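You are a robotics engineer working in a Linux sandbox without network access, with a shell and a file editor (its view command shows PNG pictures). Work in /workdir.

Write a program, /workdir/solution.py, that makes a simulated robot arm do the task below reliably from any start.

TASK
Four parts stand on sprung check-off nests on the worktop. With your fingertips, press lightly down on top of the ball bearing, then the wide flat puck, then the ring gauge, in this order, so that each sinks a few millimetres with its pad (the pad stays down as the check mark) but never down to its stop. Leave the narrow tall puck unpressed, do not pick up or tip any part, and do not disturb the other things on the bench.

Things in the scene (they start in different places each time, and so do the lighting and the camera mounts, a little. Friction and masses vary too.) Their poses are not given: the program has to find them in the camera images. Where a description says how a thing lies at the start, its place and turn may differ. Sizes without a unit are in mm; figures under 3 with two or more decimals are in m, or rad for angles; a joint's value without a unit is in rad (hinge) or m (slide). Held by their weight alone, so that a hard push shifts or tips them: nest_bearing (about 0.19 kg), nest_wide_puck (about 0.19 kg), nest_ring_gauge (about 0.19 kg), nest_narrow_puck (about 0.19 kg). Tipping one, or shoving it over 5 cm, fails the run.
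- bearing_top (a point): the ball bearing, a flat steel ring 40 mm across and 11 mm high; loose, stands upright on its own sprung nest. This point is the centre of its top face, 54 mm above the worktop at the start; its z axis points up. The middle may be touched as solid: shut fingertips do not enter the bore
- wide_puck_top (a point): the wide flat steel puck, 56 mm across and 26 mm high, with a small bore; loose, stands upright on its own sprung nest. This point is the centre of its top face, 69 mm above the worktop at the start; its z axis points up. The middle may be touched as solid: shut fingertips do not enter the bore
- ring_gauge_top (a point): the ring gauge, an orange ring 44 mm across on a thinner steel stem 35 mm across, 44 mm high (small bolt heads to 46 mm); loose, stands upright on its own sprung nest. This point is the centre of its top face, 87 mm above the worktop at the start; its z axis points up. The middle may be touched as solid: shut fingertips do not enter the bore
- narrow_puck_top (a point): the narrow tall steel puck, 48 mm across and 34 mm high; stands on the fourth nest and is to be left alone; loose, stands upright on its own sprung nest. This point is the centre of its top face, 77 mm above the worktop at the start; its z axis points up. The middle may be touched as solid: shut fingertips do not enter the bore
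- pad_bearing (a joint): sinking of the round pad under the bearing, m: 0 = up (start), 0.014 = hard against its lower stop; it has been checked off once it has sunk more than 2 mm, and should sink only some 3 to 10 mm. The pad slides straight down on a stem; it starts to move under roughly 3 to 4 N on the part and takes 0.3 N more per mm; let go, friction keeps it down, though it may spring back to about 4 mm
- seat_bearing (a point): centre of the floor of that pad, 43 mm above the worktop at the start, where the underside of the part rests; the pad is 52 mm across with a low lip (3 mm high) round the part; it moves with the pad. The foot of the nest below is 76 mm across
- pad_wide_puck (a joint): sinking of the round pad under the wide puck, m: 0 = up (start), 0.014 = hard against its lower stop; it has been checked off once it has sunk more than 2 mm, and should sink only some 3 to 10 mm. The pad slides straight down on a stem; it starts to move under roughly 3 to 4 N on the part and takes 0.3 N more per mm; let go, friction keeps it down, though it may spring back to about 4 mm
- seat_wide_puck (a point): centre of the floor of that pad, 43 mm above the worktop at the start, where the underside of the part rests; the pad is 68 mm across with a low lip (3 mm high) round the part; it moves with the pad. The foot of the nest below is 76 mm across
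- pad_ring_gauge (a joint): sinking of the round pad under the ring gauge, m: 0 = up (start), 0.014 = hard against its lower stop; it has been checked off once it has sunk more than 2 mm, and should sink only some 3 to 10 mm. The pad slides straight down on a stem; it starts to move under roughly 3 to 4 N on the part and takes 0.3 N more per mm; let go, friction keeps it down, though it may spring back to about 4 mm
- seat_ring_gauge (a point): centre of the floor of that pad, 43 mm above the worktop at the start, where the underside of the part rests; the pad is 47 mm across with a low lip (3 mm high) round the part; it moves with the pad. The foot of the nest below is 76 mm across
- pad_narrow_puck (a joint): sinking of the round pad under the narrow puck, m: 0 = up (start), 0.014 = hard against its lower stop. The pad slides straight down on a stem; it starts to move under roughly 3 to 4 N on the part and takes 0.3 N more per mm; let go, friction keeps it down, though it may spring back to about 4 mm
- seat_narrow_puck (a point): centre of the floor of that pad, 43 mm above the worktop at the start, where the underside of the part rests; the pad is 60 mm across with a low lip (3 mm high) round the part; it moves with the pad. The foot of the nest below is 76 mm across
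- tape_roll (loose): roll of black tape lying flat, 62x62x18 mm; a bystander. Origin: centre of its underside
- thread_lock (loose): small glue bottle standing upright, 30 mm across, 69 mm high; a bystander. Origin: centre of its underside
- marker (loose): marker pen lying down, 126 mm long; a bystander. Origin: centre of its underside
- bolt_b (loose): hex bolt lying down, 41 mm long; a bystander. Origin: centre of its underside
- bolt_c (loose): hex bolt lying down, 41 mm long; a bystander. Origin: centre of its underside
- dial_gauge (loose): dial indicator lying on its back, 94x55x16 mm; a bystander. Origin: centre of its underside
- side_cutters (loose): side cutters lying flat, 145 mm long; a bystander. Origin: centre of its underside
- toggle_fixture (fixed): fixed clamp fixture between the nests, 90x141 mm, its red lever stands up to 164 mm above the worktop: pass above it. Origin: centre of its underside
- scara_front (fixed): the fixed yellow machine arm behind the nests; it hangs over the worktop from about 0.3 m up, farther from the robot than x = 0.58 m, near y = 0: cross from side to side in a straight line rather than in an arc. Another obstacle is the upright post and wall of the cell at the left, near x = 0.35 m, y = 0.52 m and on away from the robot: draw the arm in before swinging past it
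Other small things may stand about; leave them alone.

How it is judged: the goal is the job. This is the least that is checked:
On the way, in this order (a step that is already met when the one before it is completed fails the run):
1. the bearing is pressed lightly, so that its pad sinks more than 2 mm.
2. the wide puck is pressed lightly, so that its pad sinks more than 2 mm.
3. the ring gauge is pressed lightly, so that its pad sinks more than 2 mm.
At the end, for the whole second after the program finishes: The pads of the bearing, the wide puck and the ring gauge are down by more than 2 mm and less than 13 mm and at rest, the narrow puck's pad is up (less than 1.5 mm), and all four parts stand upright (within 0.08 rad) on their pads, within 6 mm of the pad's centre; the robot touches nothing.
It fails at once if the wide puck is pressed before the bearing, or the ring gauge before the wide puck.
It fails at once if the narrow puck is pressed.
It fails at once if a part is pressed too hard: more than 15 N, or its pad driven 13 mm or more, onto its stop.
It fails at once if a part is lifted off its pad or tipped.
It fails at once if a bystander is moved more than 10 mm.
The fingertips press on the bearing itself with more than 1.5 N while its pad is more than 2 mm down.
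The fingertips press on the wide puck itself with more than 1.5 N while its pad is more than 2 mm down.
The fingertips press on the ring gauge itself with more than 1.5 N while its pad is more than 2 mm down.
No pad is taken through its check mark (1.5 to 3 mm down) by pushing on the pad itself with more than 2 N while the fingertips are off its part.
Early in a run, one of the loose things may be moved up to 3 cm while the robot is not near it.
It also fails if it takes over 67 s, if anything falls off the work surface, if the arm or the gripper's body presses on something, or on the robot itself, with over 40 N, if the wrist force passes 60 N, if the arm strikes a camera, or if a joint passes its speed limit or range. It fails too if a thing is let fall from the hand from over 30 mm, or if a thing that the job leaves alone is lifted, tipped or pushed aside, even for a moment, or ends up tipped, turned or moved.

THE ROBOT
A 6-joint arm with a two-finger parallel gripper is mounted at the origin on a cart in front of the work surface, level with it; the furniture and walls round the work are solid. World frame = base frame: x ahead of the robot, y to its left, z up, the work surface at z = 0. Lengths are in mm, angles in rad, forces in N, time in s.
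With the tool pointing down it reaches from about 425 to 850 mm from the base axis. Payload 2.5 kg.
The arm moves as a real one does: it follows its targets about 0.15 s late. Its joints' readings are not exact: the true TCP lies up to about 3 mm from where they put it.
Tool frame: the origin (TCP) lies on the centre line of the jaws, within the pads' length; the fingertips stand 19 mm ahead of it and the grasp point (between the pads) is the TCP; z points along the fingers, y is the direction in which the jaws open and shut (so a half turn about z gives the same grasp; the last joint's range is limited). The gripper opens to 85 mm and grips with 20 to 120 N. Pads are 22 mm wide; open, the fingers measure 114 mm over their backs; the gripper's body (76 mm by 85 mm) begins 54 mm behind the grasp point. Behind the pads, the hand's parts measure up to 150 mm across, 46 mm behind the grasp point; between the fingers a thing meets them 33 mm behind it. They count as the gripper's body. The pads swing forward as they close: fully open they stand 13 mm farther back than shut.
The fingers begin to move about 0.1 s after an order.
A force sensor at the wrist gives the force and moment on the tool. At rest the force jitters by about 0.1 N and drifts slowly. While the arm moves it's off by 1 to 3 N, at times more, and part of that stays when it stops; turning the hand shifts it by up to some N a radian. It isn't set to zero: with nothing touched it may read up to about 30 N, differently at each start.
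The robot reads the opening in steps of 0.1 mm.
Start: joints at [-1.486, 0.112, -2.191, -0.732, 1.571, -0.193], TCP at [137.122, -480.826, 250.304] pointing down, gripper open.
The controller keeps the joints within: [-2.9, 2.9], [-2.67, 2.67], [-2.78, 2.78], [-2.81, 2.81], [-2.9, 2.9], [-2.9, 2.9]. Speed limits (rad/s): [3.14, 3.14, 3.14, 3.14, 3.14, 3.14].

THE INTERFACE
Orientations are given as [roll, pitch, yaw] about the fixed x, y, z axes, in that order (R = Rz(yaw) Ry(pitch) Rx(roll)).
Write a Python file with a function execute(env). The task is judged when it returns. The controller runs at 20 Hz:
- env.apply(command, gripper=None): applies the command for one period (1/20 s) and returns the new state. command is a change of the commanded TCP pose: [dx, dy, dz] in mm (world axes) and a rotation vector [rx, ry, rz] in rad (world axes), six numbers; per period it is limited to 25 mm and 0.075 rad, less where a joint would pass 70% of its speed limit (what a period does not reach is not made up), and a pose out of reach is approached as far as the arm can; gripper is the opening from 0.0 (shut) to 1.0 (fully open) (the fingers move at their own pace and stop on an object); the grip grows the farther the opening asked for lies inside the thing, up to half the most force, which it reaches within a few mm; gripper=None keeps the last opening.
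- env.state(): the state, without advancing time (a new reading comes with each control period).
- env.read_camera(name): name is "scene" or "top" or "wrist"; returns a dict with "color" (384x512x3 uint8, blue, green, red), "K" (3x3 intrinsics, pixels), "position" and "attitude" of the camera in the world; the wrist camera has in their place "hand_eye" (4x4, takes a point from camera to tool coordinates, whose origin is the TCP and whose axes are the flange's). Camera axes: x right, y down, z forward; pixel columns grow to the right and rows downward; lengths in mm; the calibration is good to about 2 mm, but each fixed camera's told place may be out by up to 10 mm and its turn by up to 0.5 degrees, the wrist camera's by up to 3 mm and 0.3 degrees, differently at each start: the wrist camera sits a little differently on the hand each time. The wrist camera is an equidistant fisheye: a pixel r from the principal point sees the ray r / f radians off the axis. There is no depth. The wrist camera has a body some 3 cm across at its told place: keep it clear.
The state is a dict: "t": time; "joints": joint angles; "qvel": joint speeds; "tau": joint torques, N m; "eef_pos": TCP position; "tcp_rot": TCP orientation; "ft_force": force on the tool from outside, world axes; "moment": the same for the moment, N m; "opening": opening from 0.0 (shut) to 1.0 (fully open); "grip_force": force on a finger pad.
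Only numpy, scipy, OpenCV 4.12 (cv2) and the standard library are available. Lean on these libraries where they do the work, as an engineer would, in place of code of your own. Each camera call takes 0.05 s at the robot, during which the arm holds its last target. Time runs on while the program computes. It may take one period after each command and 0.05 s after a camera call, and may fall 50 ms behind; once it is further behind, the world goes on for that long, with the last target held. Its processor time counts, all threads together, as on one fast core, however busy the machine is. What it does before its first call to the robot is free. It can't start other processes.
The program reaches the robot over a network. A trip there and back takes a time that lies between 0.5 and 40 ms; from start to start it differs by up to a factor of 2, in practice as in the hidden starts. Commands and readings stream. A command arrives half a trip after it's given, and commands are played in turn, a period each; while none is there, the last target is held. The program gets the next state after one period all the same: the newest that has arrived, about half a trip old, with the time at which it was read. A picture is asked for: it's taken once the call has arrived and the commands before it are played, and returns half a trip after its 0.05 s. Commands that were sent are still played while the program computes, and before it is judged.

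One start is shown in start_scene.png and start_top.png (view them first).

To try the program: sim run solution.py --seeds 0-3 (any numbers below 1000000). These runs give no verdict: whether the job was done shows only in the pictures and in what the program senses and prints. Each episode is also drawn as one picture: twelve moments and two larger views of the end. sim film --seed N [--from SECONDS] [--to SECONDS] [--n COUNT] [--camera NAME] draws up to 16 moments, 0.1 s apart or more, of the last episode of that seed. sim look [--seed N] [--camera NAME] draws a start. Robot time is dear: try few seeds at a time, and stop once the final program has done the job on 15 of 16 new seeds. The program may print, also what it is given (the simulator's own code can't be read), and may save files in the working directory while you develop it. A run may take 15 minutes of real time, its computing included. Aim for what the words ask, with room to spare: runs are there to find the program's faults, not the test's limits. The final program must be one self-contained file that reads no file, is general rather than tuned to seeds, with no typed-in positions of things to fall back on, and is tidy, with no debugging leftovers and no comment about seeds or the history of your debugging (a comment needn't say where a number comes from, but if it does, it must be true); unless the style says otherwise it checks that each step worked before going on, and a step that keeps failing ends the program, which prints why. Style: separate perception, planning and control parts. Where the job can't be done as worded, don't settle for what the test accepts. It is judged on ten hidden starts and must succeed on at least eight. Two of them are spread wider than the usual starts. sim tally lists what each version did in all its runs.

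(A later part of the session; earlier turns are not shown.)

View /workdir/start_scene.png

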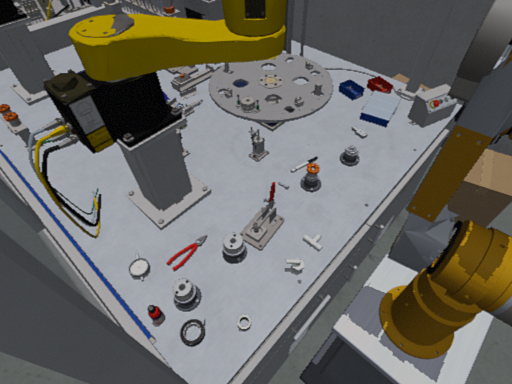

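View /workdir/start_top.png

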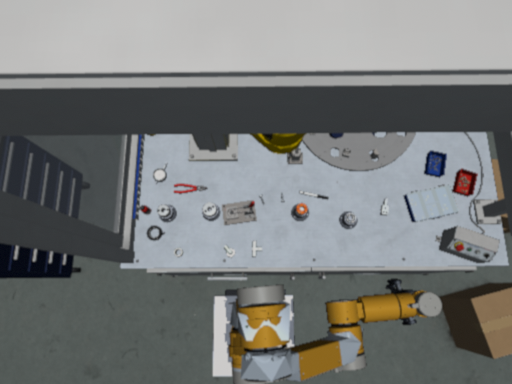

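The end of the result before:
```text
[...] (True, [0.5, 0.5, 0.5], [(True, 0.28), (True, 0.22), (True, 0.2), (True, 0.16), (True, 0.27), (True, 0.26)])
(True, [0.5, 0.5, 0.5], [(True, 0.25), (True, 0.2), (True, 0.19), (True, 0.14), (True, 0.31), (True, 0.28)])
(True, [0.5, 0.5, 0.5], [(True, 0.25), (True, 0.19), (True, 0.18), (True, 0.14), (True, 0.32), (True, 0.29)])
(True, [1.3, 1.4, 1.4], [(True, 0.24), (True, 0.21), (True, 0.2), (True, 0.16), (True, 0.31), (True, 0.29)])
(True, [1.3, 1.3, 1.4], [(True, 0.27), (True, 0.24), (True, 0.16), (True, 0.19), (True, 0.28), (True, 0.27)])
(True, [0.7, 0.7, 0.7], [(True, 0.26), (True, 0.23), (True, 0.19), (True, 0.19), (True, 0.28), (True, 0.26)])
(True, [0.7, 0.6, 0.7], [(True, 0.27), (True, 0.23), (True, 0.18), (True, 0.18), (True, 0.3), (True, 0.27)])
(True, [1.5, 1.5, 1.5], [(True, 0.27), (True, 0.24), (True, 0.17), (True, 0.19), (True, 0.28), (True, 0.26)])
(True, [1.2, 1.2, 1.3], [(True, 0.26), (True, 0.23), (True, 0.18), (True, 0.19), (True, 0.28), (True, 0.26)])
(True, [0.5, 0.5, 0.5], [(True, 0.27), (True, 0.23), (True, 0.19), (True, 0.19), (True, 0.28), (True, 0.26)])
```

```bash
cd /workdir; sim run solution.py --seeds 100-103; sim run solution.py --seeds 104-107
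```

```text
seed 100: ran (45.69 s, 3.06 s of it while the program computed)
  peaks (forces smoothed over 0.04 s; joint_speed as a share of its limit): {'wrist_N': 5.52, 'joint_speed': 0.29}
  printed:
    bearing at [ 478. -316.]: top felt +0.3 mm from nominal, pressed 6.7 mm with 5.1 N, stayed down
    wide puck at [468. 204.]: top felt +0.2 mm from nominal, pressed 6.6 mm with 4.9 N, stayed down
    ring gauge at [522. 330.]: top felt -0.3 mm from nominal, pressed 6.6 mm with 5.4 N, stayed down
seed 101: ran (45.37 s, 2.9 s of it while the program computed)
  peaks (forces smoothed over 0.04 s; joint_speed as a share of its limit): {'wrist_N': 5.51, 'joint_speed': 0.29}
  printed:
    bearing at [ 464. -342.]: top felt +0.3 mm from nominal, pressed 6.7 mm with 5.4 N, stayed down
    wide puck at [ 518. -124.]: top felt +0.3 mm from nominal, pressed 6.6 mm with 5.3 N, stayed down
    ring gauge at [502. 239.]: top felt -0.1 mm from nominal, pressed 6.6 mm with 5.2 N, stayed down
seed 102: ran (44.83 s, 2.89 s of it while the program computed)
  peaks (forces smoothed over 0.04 s; joint_speed as a share of its limit): {'wrist_N': 5.46, 'joint_speed': 0.3}
  printed:
    bearing at [468. 206.]: top felt +0.3 mm from nominal, pressed 6.7 mm with 5.3 N, stayed down
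    wide puck at [ 562. -192.]: top felt +1.0 mm from nominal, pressed 6.6 mm with 5.4 N, stayed down
    ring gauge at [438. 364.]: top felt -0.1 mm from nominal, pressed 6.7 mm with 5.2 N, stayed down
seed 103: ran (44.01 s, 2.99 s of it while the program computed)
  peaks (forces smoothed over 0.04 s; joint_speed as a share of its limit): {'wrist_N': 5.67, 'joint_speed': 0.32}
  printed:
    bearing at [423. 258.]: top felt +0.3 mm from nominal, pressed 6.7 mm with 5.2 N, stayed down
    wide puck at [499. 185.]: top felt +0.3 mm from nominal, pressed 6.6 mm with 5.7 N, stayed down
    ring gauge at [ 513. -121.]: top felt -0.1 mm from nominal, pressed 6.6 mm with 5.3 N, stayed down
seed 100 drawn, picture: /workdir/pics/film_17_100.png
seed 101 drawn, picture: /workdir/pics/film_17_101.png
seed 102 drawn, picture: /workdir/pics/film_17_102.png
seed 103 drawn, picture: /workdir/pics/film_17_103.png
4 run
seed 104: ran (45.72 s, 2.99 s of it while the program computed)
  peaks (forces smoothed over 0.04 s; joint_speed as a share of its limit): {'wrist_N': 5.43, 'joint_speed': 0.37}
  printed:
    bearing at [416. 200.]: top felt +0.3 mm from nominal, pressed 6.7 mm with 5.1 N, stayed down
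    wide puck at [ 518. -296.]: top felt +0.3 mm from nominal, pressed 6.6 mm with 5.2 N, stayed down
    ring gauge at [504. -88.]: top felt -0.1 mm from nominal, pressed 6.7 mm with 5.3 N, stayed down
seed 105: ran (47.68 s, 2.97 s of it while the program computed)
  peaks (forces smoothed over 0.04 s; joint_speed as a share of its limit): {'wrist_N': 5.45, 'joint_speed': 0.29}
  printed:
    bearing at [ 456. -336.]: top felt +0.3 mm from nominal, pressed 6.7 mm with 5.5 N, stayed down
    wide puck at [530. 296.]: top felt +0.2 mm from nominal, pressed 6.7 mm with 5.1 N, stayed down
    ring gauge at [ 516. -229.]: top felt -0.3 mm from nominal, pressed 6.6 mm with 5.5 N, stayed down
seed 106: ran (46.48 s, 3.19 s of it while the program computed)
  peaks (forces smoothed over 0.04 s; joint_speed as a share of its limit): {'wrist_N': 5.52, 'joint_speed': 0.29}
  printed:
    bearing at [543. 244.]: top felt +0.3 mm from nominal, pressed 6.6 mm with 5.3 N, stayed down
    wide puck at [ 494. -336.]: top felt +0.2 mm from nominal, pressed 6.6 mm with 4.9 N, stayed down
    ring gauge at [ 492. -203.]: top felt -0.1 mm from nominal, pressed 6.6 mm with 5.0 N, stayed down
seed 107: ran (47.18 s, 3.02 s of it while the program computed)
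  peaks (forces smoothed over 0.04 s; joint_speed as a share of its limit): {'wrist_N': 5.42, 'joint_speed': 0.29}
  printed:
    bearing at [ 423. -367.]: top felt +0.3 mm from nominal, pressed 6.7 mm with 5.3 N, stayed down
    wide puck at [531. 287.]: top felt +0.3 mm from nominal, pressed 6.6 mm with 5.1 N, stayed down
    ring gauge at [432. 233.]: top felt -0.2 mm from nominal, pressed 6.7 mm with 5.0 N, stayed down
seed 104 drawn, picture: /workdir/pics/film_21_104.png
seed 105 drawn, picture: /workdir/pics/film_21_105.png
seed 106 drawn, picture: /workdir/pics/film_21_106.png
seed 107 drawn, picture: /workdir/pics/film_21_107.png
4 run
```

```bash
cd /workdir; sim film --seed 104 --from 37 --to 45 --n 9 --camera scene; sim film --seed 102 --from 25 --to 35 --n 9 --camera scene; ls -t pics | head -2
```

View /workdir/pics/film_21_104.png

View /workdir/pics/film_17_102.png

```text
picture: /workdir/pics/part_1_104.png
picture: /workdir/pics/part_2_102.png
part_2_102.png
part_1_104.png
```

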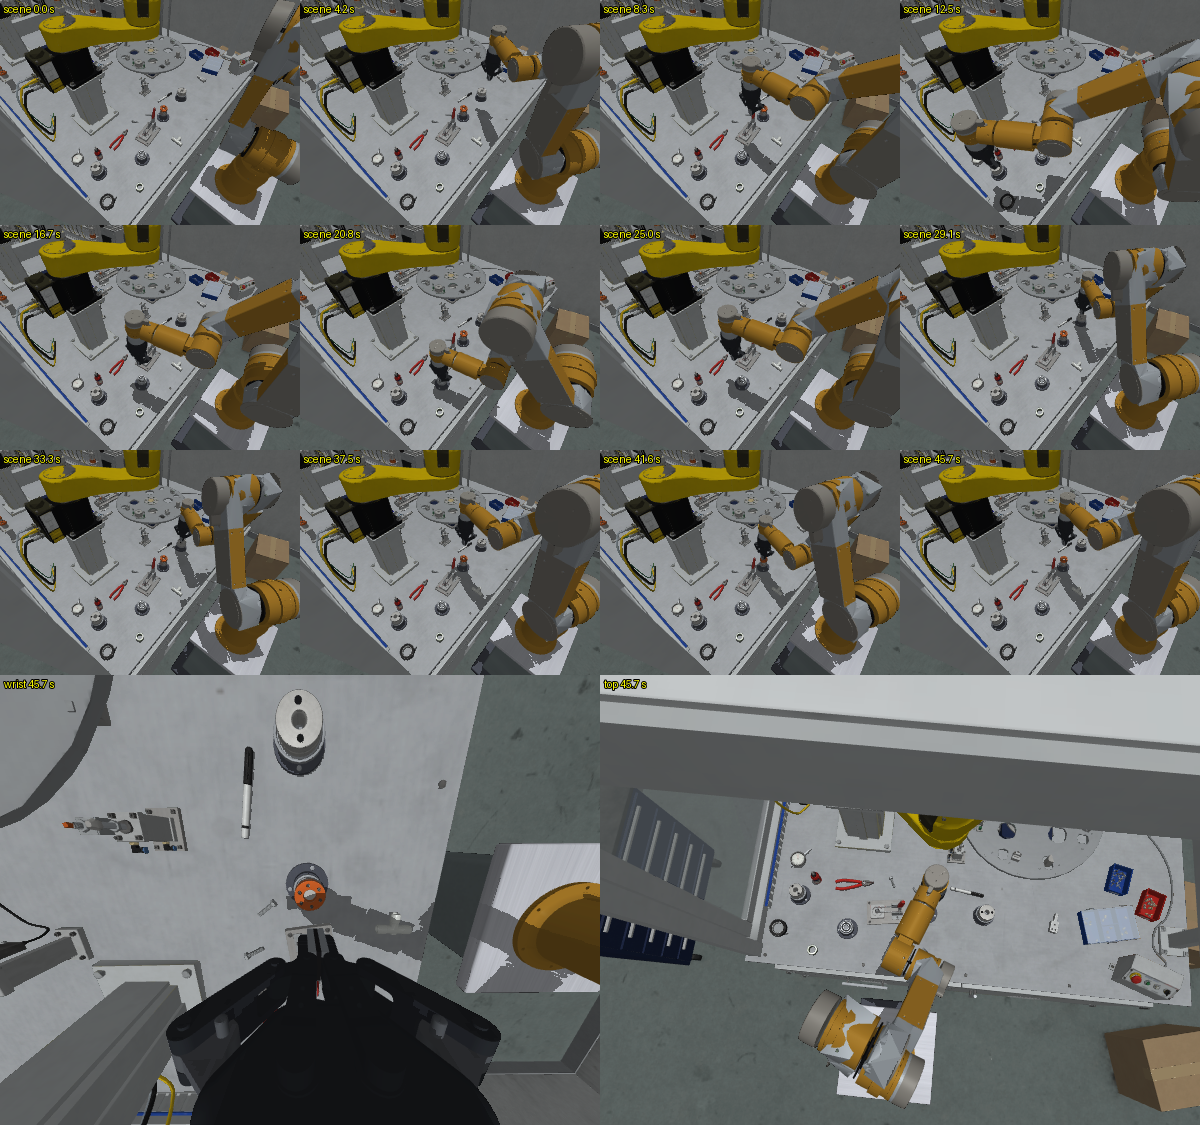

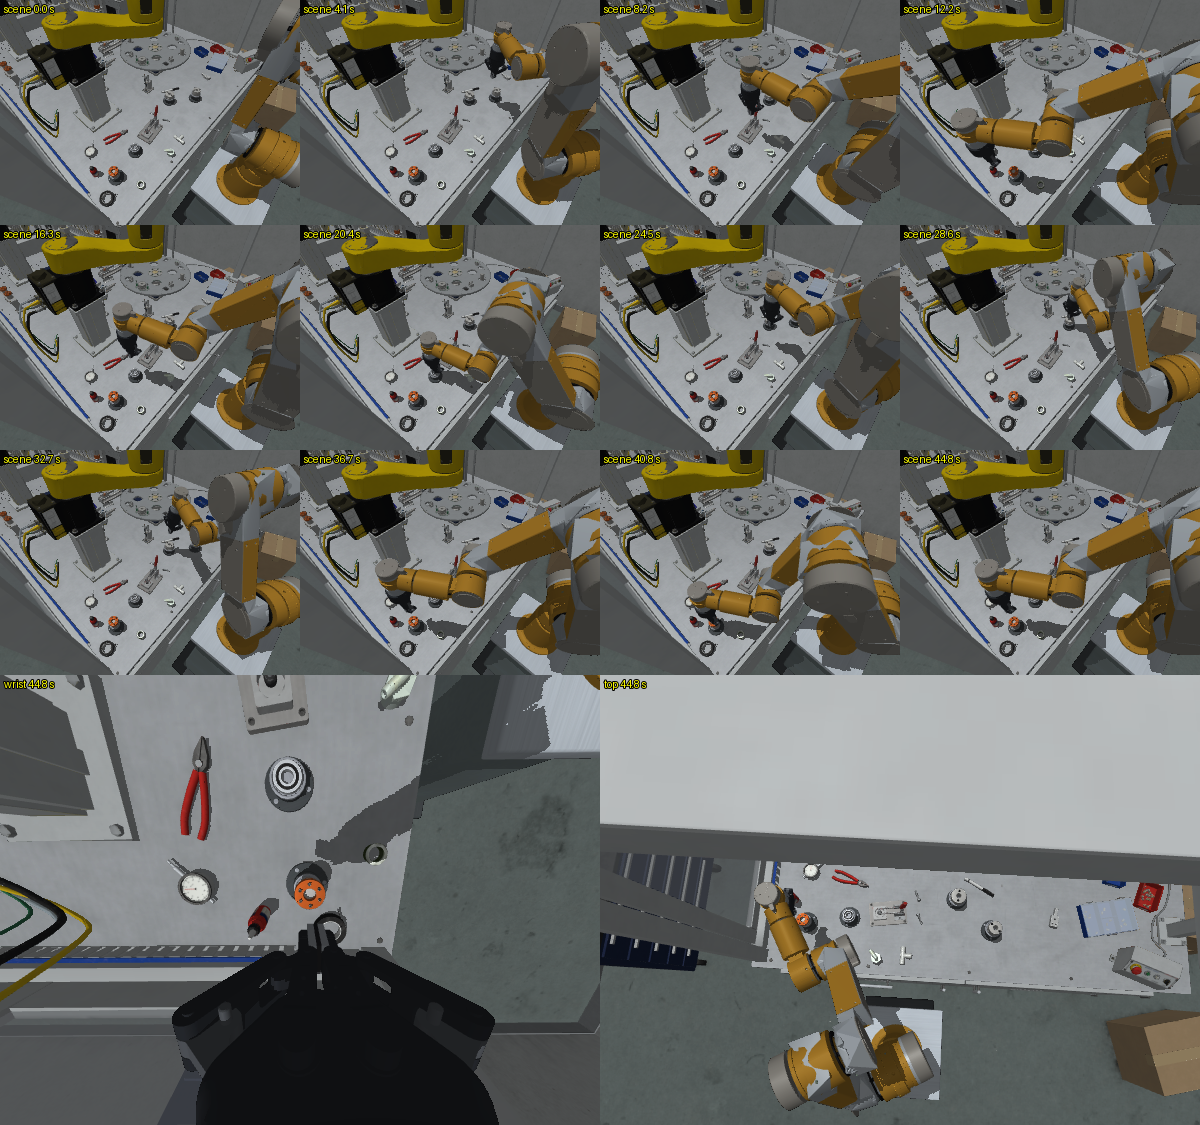

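```bash
cd /workdir; sim run solution.py --seeds 108-111; sim run solution.py --seeds 112-115; sim tally solution.py
```

```text
seed 108: ran (43.43 s, 3.07 s of it while the program computed)
  peaks (forces smoothed over 0.04 s; joint_speed as a share of its limit): {'wrist_N': 5.75, 'joint_speed': 0.38}
  printed:
    bearing at [544. 286.]: top felt +0.3 mm from nominal, pressed 6.8 mm with 5.3 N, stayed down
    wide puck at [402. 174.]: top felt +0.3 mm from nominal, pressed 6.6 mm with 5.3 N, stayed down
    ring gauge at [ 466. -172.]: top felt -0.1 mm from nominal, pressed 6.6 mm with 5.2 N, stayed down
seed 109: ran (46.36 s, 2.88 s of it while the program computed)
  peaks (forces smoothed over 0.04 s; joint_speed as a share of its limit): {'wrist_N': 5.51, 'joint_speed': 0.29}
  printed:
    bearing at [516. 214.]: top felt +0.3 mm from nominal, pressed 6.7 mm with 5.3 N, stayed down
    wide puck at [506. 370.]: top felt +0.3 mm from nominal, pressed 6.6 mm with 5.2 N, stayed down
    ring gauge at [ 490. -288.]: top felt -0.2 mm from nominal, pressed 6.6 mm with 5.5 N, stayed down
seed 110: ran (46.4 s, 3.17 s of it while the program computed)
  peaks (forces smoothed over 0.04 s; joint_speed as a share of its limit): {'wrist_N': 5.51, 'joint_speed': 0.29}
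  printed:
    bearing at [ 503. -145.]: top felt +0.3 mm from nominal, pressed 6.6 mm with 5.3 N, stayed down
    wide puck at [497. 238.]: top felt +0.3 mm from nominal, pressed 6.6 mm with 5.1 N, stayed down
    ring gauge at [ 448. -268.]: top felt -0.1 mm from nominal, pressed 6.6 mm with 5.2 N, stayed down
seed 111: ran (46.27 s, 3.0 s of it while the program computed)
  peaks (forces smoothed over 0.04 s; joint_speed as a share of its limit): {'wrist_N': 5.71, 'joint_speed': 0.29}
  printed:
    bearing at [ 498. -198.]: top felt +0.3 mm from nominal, pressed 6.7 mm with 5.1 N, stayed down
    wide puck at [ 420. -390.]: top felt +0.3 mm from nominal, pressed 6.6 mm with 5.5 N, stayed down
    ring gauge at [492. 182.]: top felt -0.1 mm from nominal, pressed 6.6 mm with 5.4 N, stayed down
seed 108 drawn, picture: /workdir/pics/film_25_108.png
seed 109 drawn, picture: /workdir/pics/film_25_109.png
seed 110 drawn, picture: /workdir/pics/film_25_110.png
seed 111 drawn, picture: /workdir/pics/film_25_111.png
4 run
seed 112: ran (44.27 s, 2.9 s of it while the program computed)
  peaks (forces smoothed over 0.04 s; joint_speed as a share of its limit): {'wrist_N': 5.68, 'joint_speed': 0.36}
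  printed:
    bearing at [420. 200.]: top felt +0.3 mm from nominal, pressed 6.7 mm with 5.4 N, stayed down
    wide puck at [ 442. -154.]: top felt +0.3 mm from nominal, pressed 6.6 mm with 5.5 N, stayed down
    ring gauge at [417. 366.]: top felt -0.1 mm from nominal, pressed 6.6 mm with 5.4 N, stayed down
seed 113: ran (45.85 s, 3.02 s of it while the program computed)
  peaks (forces smoothed over 0.04 s; joint_speed as a share of its limit): {'wrist_N': 5.4, 'joint_speed': 0.32}
  printed:
    bearing at [400. 288.]: top felt +0.3 mm from nominal, pressed 6.6 mm with 5.1 N, stayed down
    wide puck at [ 472. -320.]: top felt +0.2 mm from nominal, pressed 6.6 mm with 4.9 N, stayed down
    ring gauge at [ 472. -122.]: top felt -0.1 mm from nominal, pressed 6.6 mm with 5.1 N, stayed down
seed 114: ran (42.18 s, 2.89 s of it while the program computed)
  peaks (forces smoothed over 0.04 s; joint_speed as a share of its limit): {'wrist_N': 5.63, 'joint_speed': 0.29}
  printed:
    bearing at [478. 250.]: top felt +0.3 mm from nominal, pressed 6.6 mm with 5.2 N, stayed down
    wide puck at [443. 351.]: top felt +0.3 mm from nominal, pressed 6.6 mm with 5.3 N, stayed down
    ring gauge at [ 454. -191.]: top felt -0.1 mm from nominal, pressed 6.6 mm with 5.5 N, stayed down
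seed 115: ran (44.47 s, 2.9 s of it while the program computed)
  peaks (forces smoothed over 0.04 s; joint_speed as a share of its limit): {'wrist_N': 5.66, 'joint_speed': 0.29}
  printed:
    bearing at [475. 224.]: top felt +0.3 mm from nominal, pressed 6.6 mm with 5.5 N, stayed down
    wide puck at [ 482. -139.]: top felt +0.3 mm from nominal, pressed 6.6 mm with 5.3 N, stayed down
    ring gauge at [ 400. -389.]: top felt -0.1 mm from nominal, pressed 6.6 mm with 5.2 N, stayed down
seed 112 drawn, picture: /workdir/pics/film_29_112.png
seed 113 drawn, picture: /workdir/pics/film_29_113.png
seed 114 drawn, picture: /workdir/pics/film_29_114.png
seed 115 drawn, picture: /workdir/pics/film_29_115.png
4 run
version 1, probe0.py: 2 runs, on seeds 0-1; peak wrist force 0 N, highest fall 0 mm, largest shift of a thing to be left alone 0 mm
version 2, probe1.py: 1 runs, on seeds 0; peak wrist force 1 N, highest fall 0 mm, largest shift of a thing to be left alone 0 mm
version 3, dev.py: 3 runs, on seeds 1-3; peak wrist force 6 N, highest fall 0 mm, largest shift of a thing to be left alone 0 mm
version 4, dev.py: 6 runs, on seeds 4-9; peak wrist force 6 N, highest fall 0 mm, largest shift of a thing to be left alone 0 mm
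version 5, dev2.py: 1 runs, on seeds 4; peak wrist force 5 N, highest fall 0 mm, largest shift of a thing to be left alone 0 mm
version 6, solution.py as it stands: 16 runs, on seeds 100-115; peak wrist force 6 N, highest fall 0 mm, largest shift of a thing to be left alone 0 mm
```

```bash
cd /workdir; python3 - <<'E'
import cv2,glob,numpy as np
ims=[]
for s in range(100,116):
    im=cv2.imread(glob.glob('pics/film_*_%d.png'%s)[0])
    a=im[675:975,130:480];b=im[825:975,755:1045];b=cv2.resize(b,(350,181))
    t=np.vstack([a,b]);cv2.putText(t,str(s),(4,16),0,.6,(0,255,255),2);ims.append(t)
ims+=[np.zeros_like(t)]*2
cv2.imwrite('o3.png',np.vstack([np.hstack(ims[i:i+6]) for i in(0,6,12)]))
E
mkdir -p dev && mv probe*.py dev.py dev2.py t?.py t5.out m.py ortho.py o.png o2.png data dev/; python3 -m pyflakes solution.py 2>/dev/null; ls
```

View /workdir/o3.png

```text
dev
o3.png
pics
solution.py
start_scene.png
start_top.png
```

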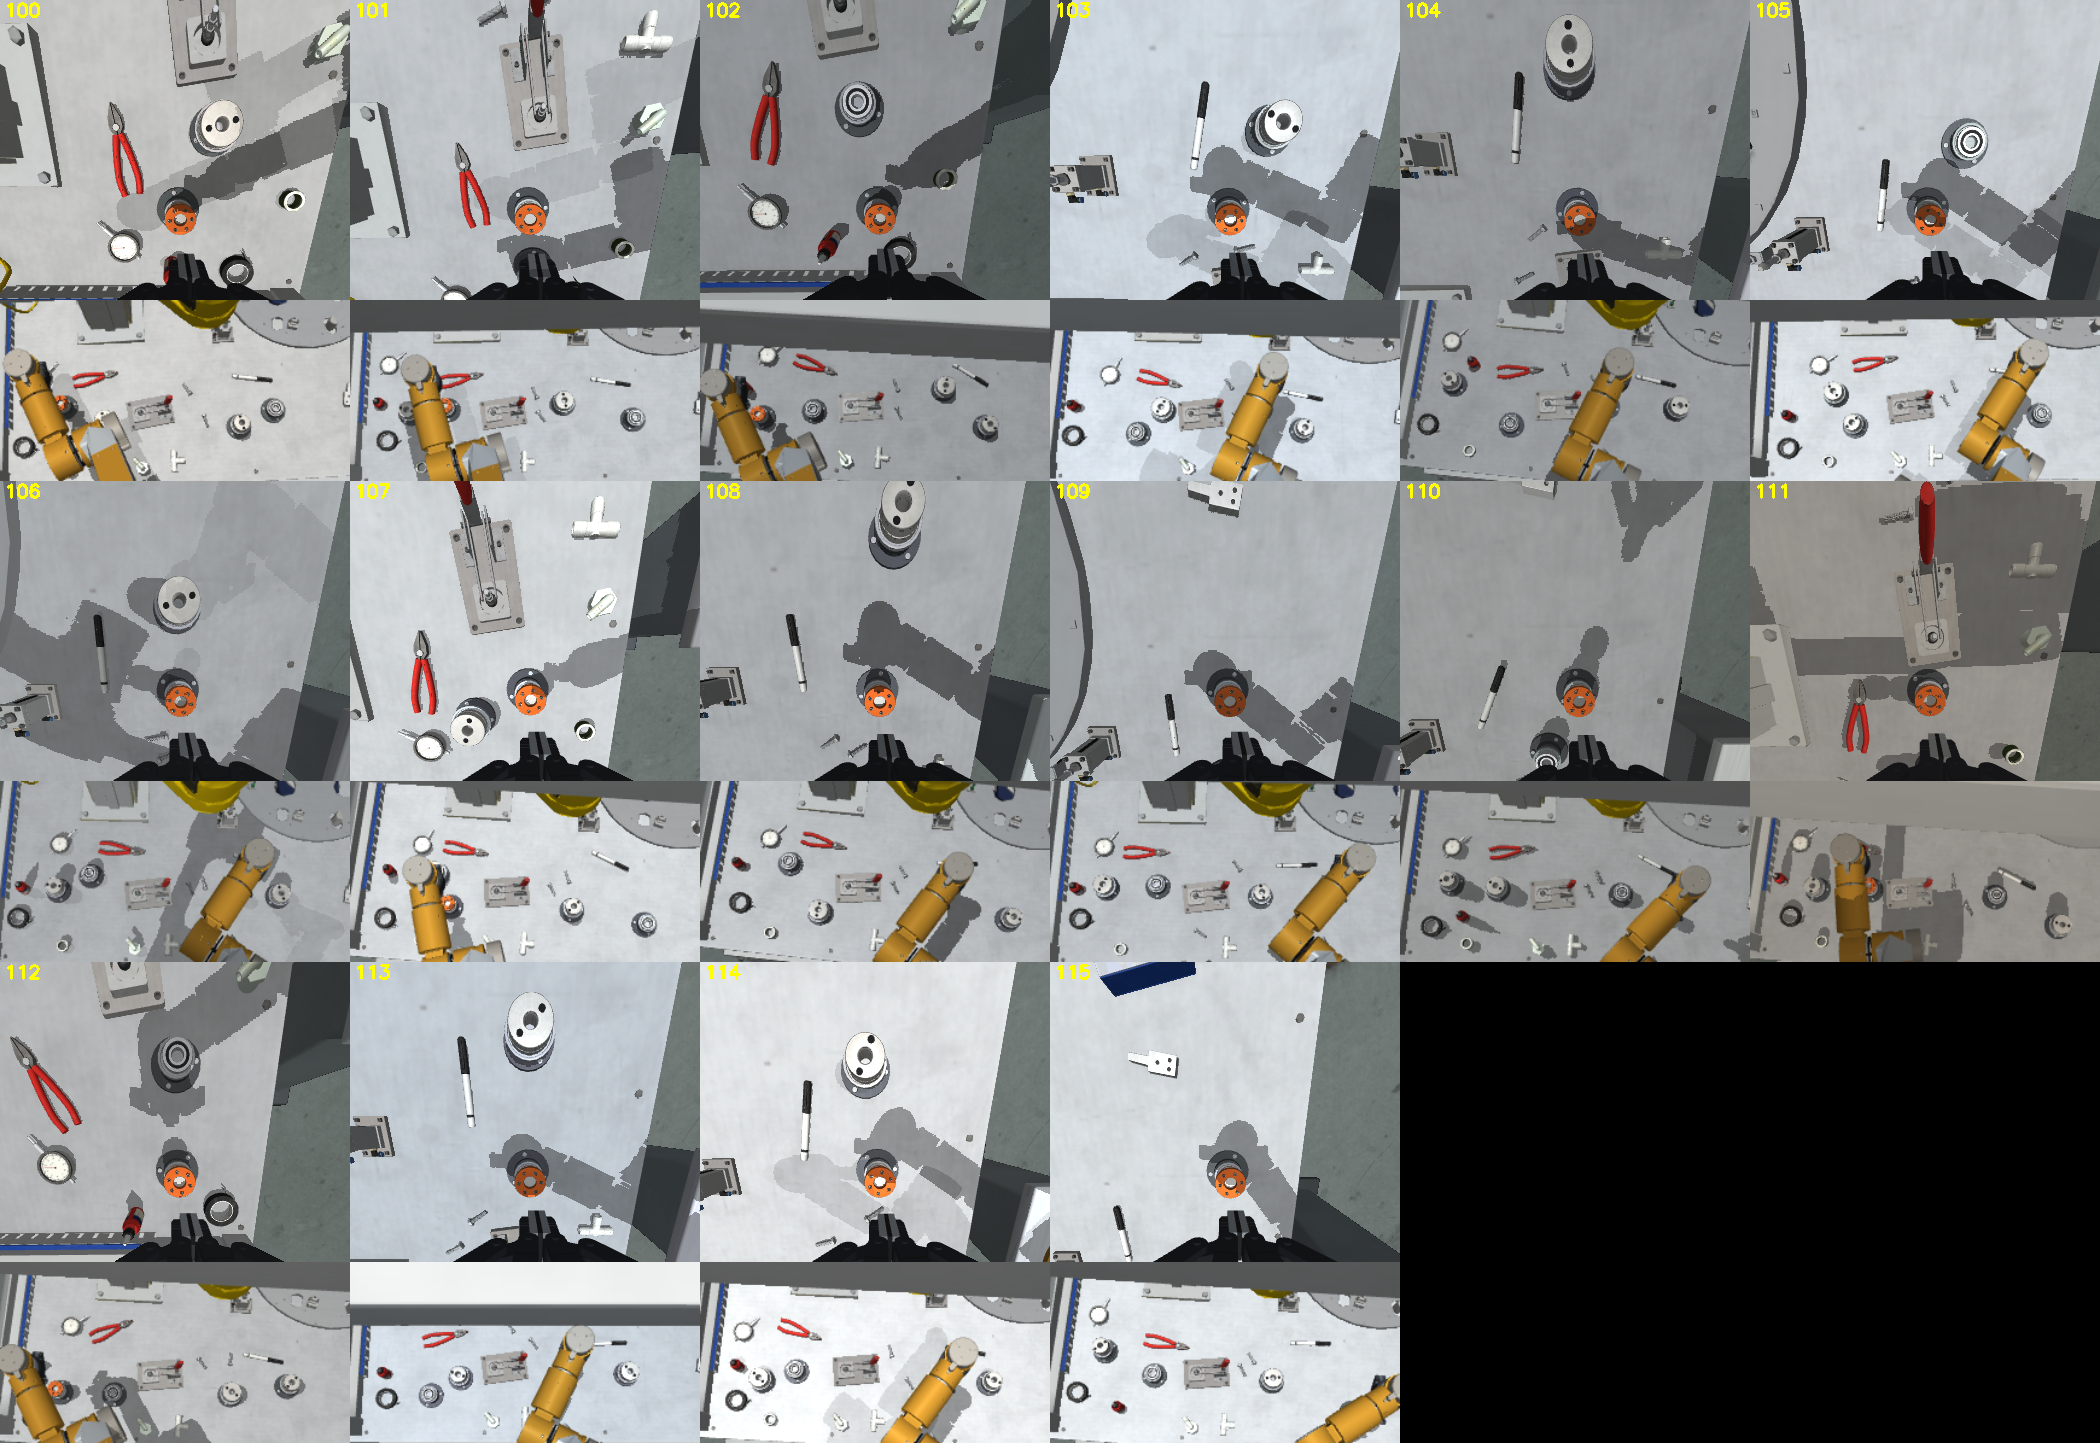

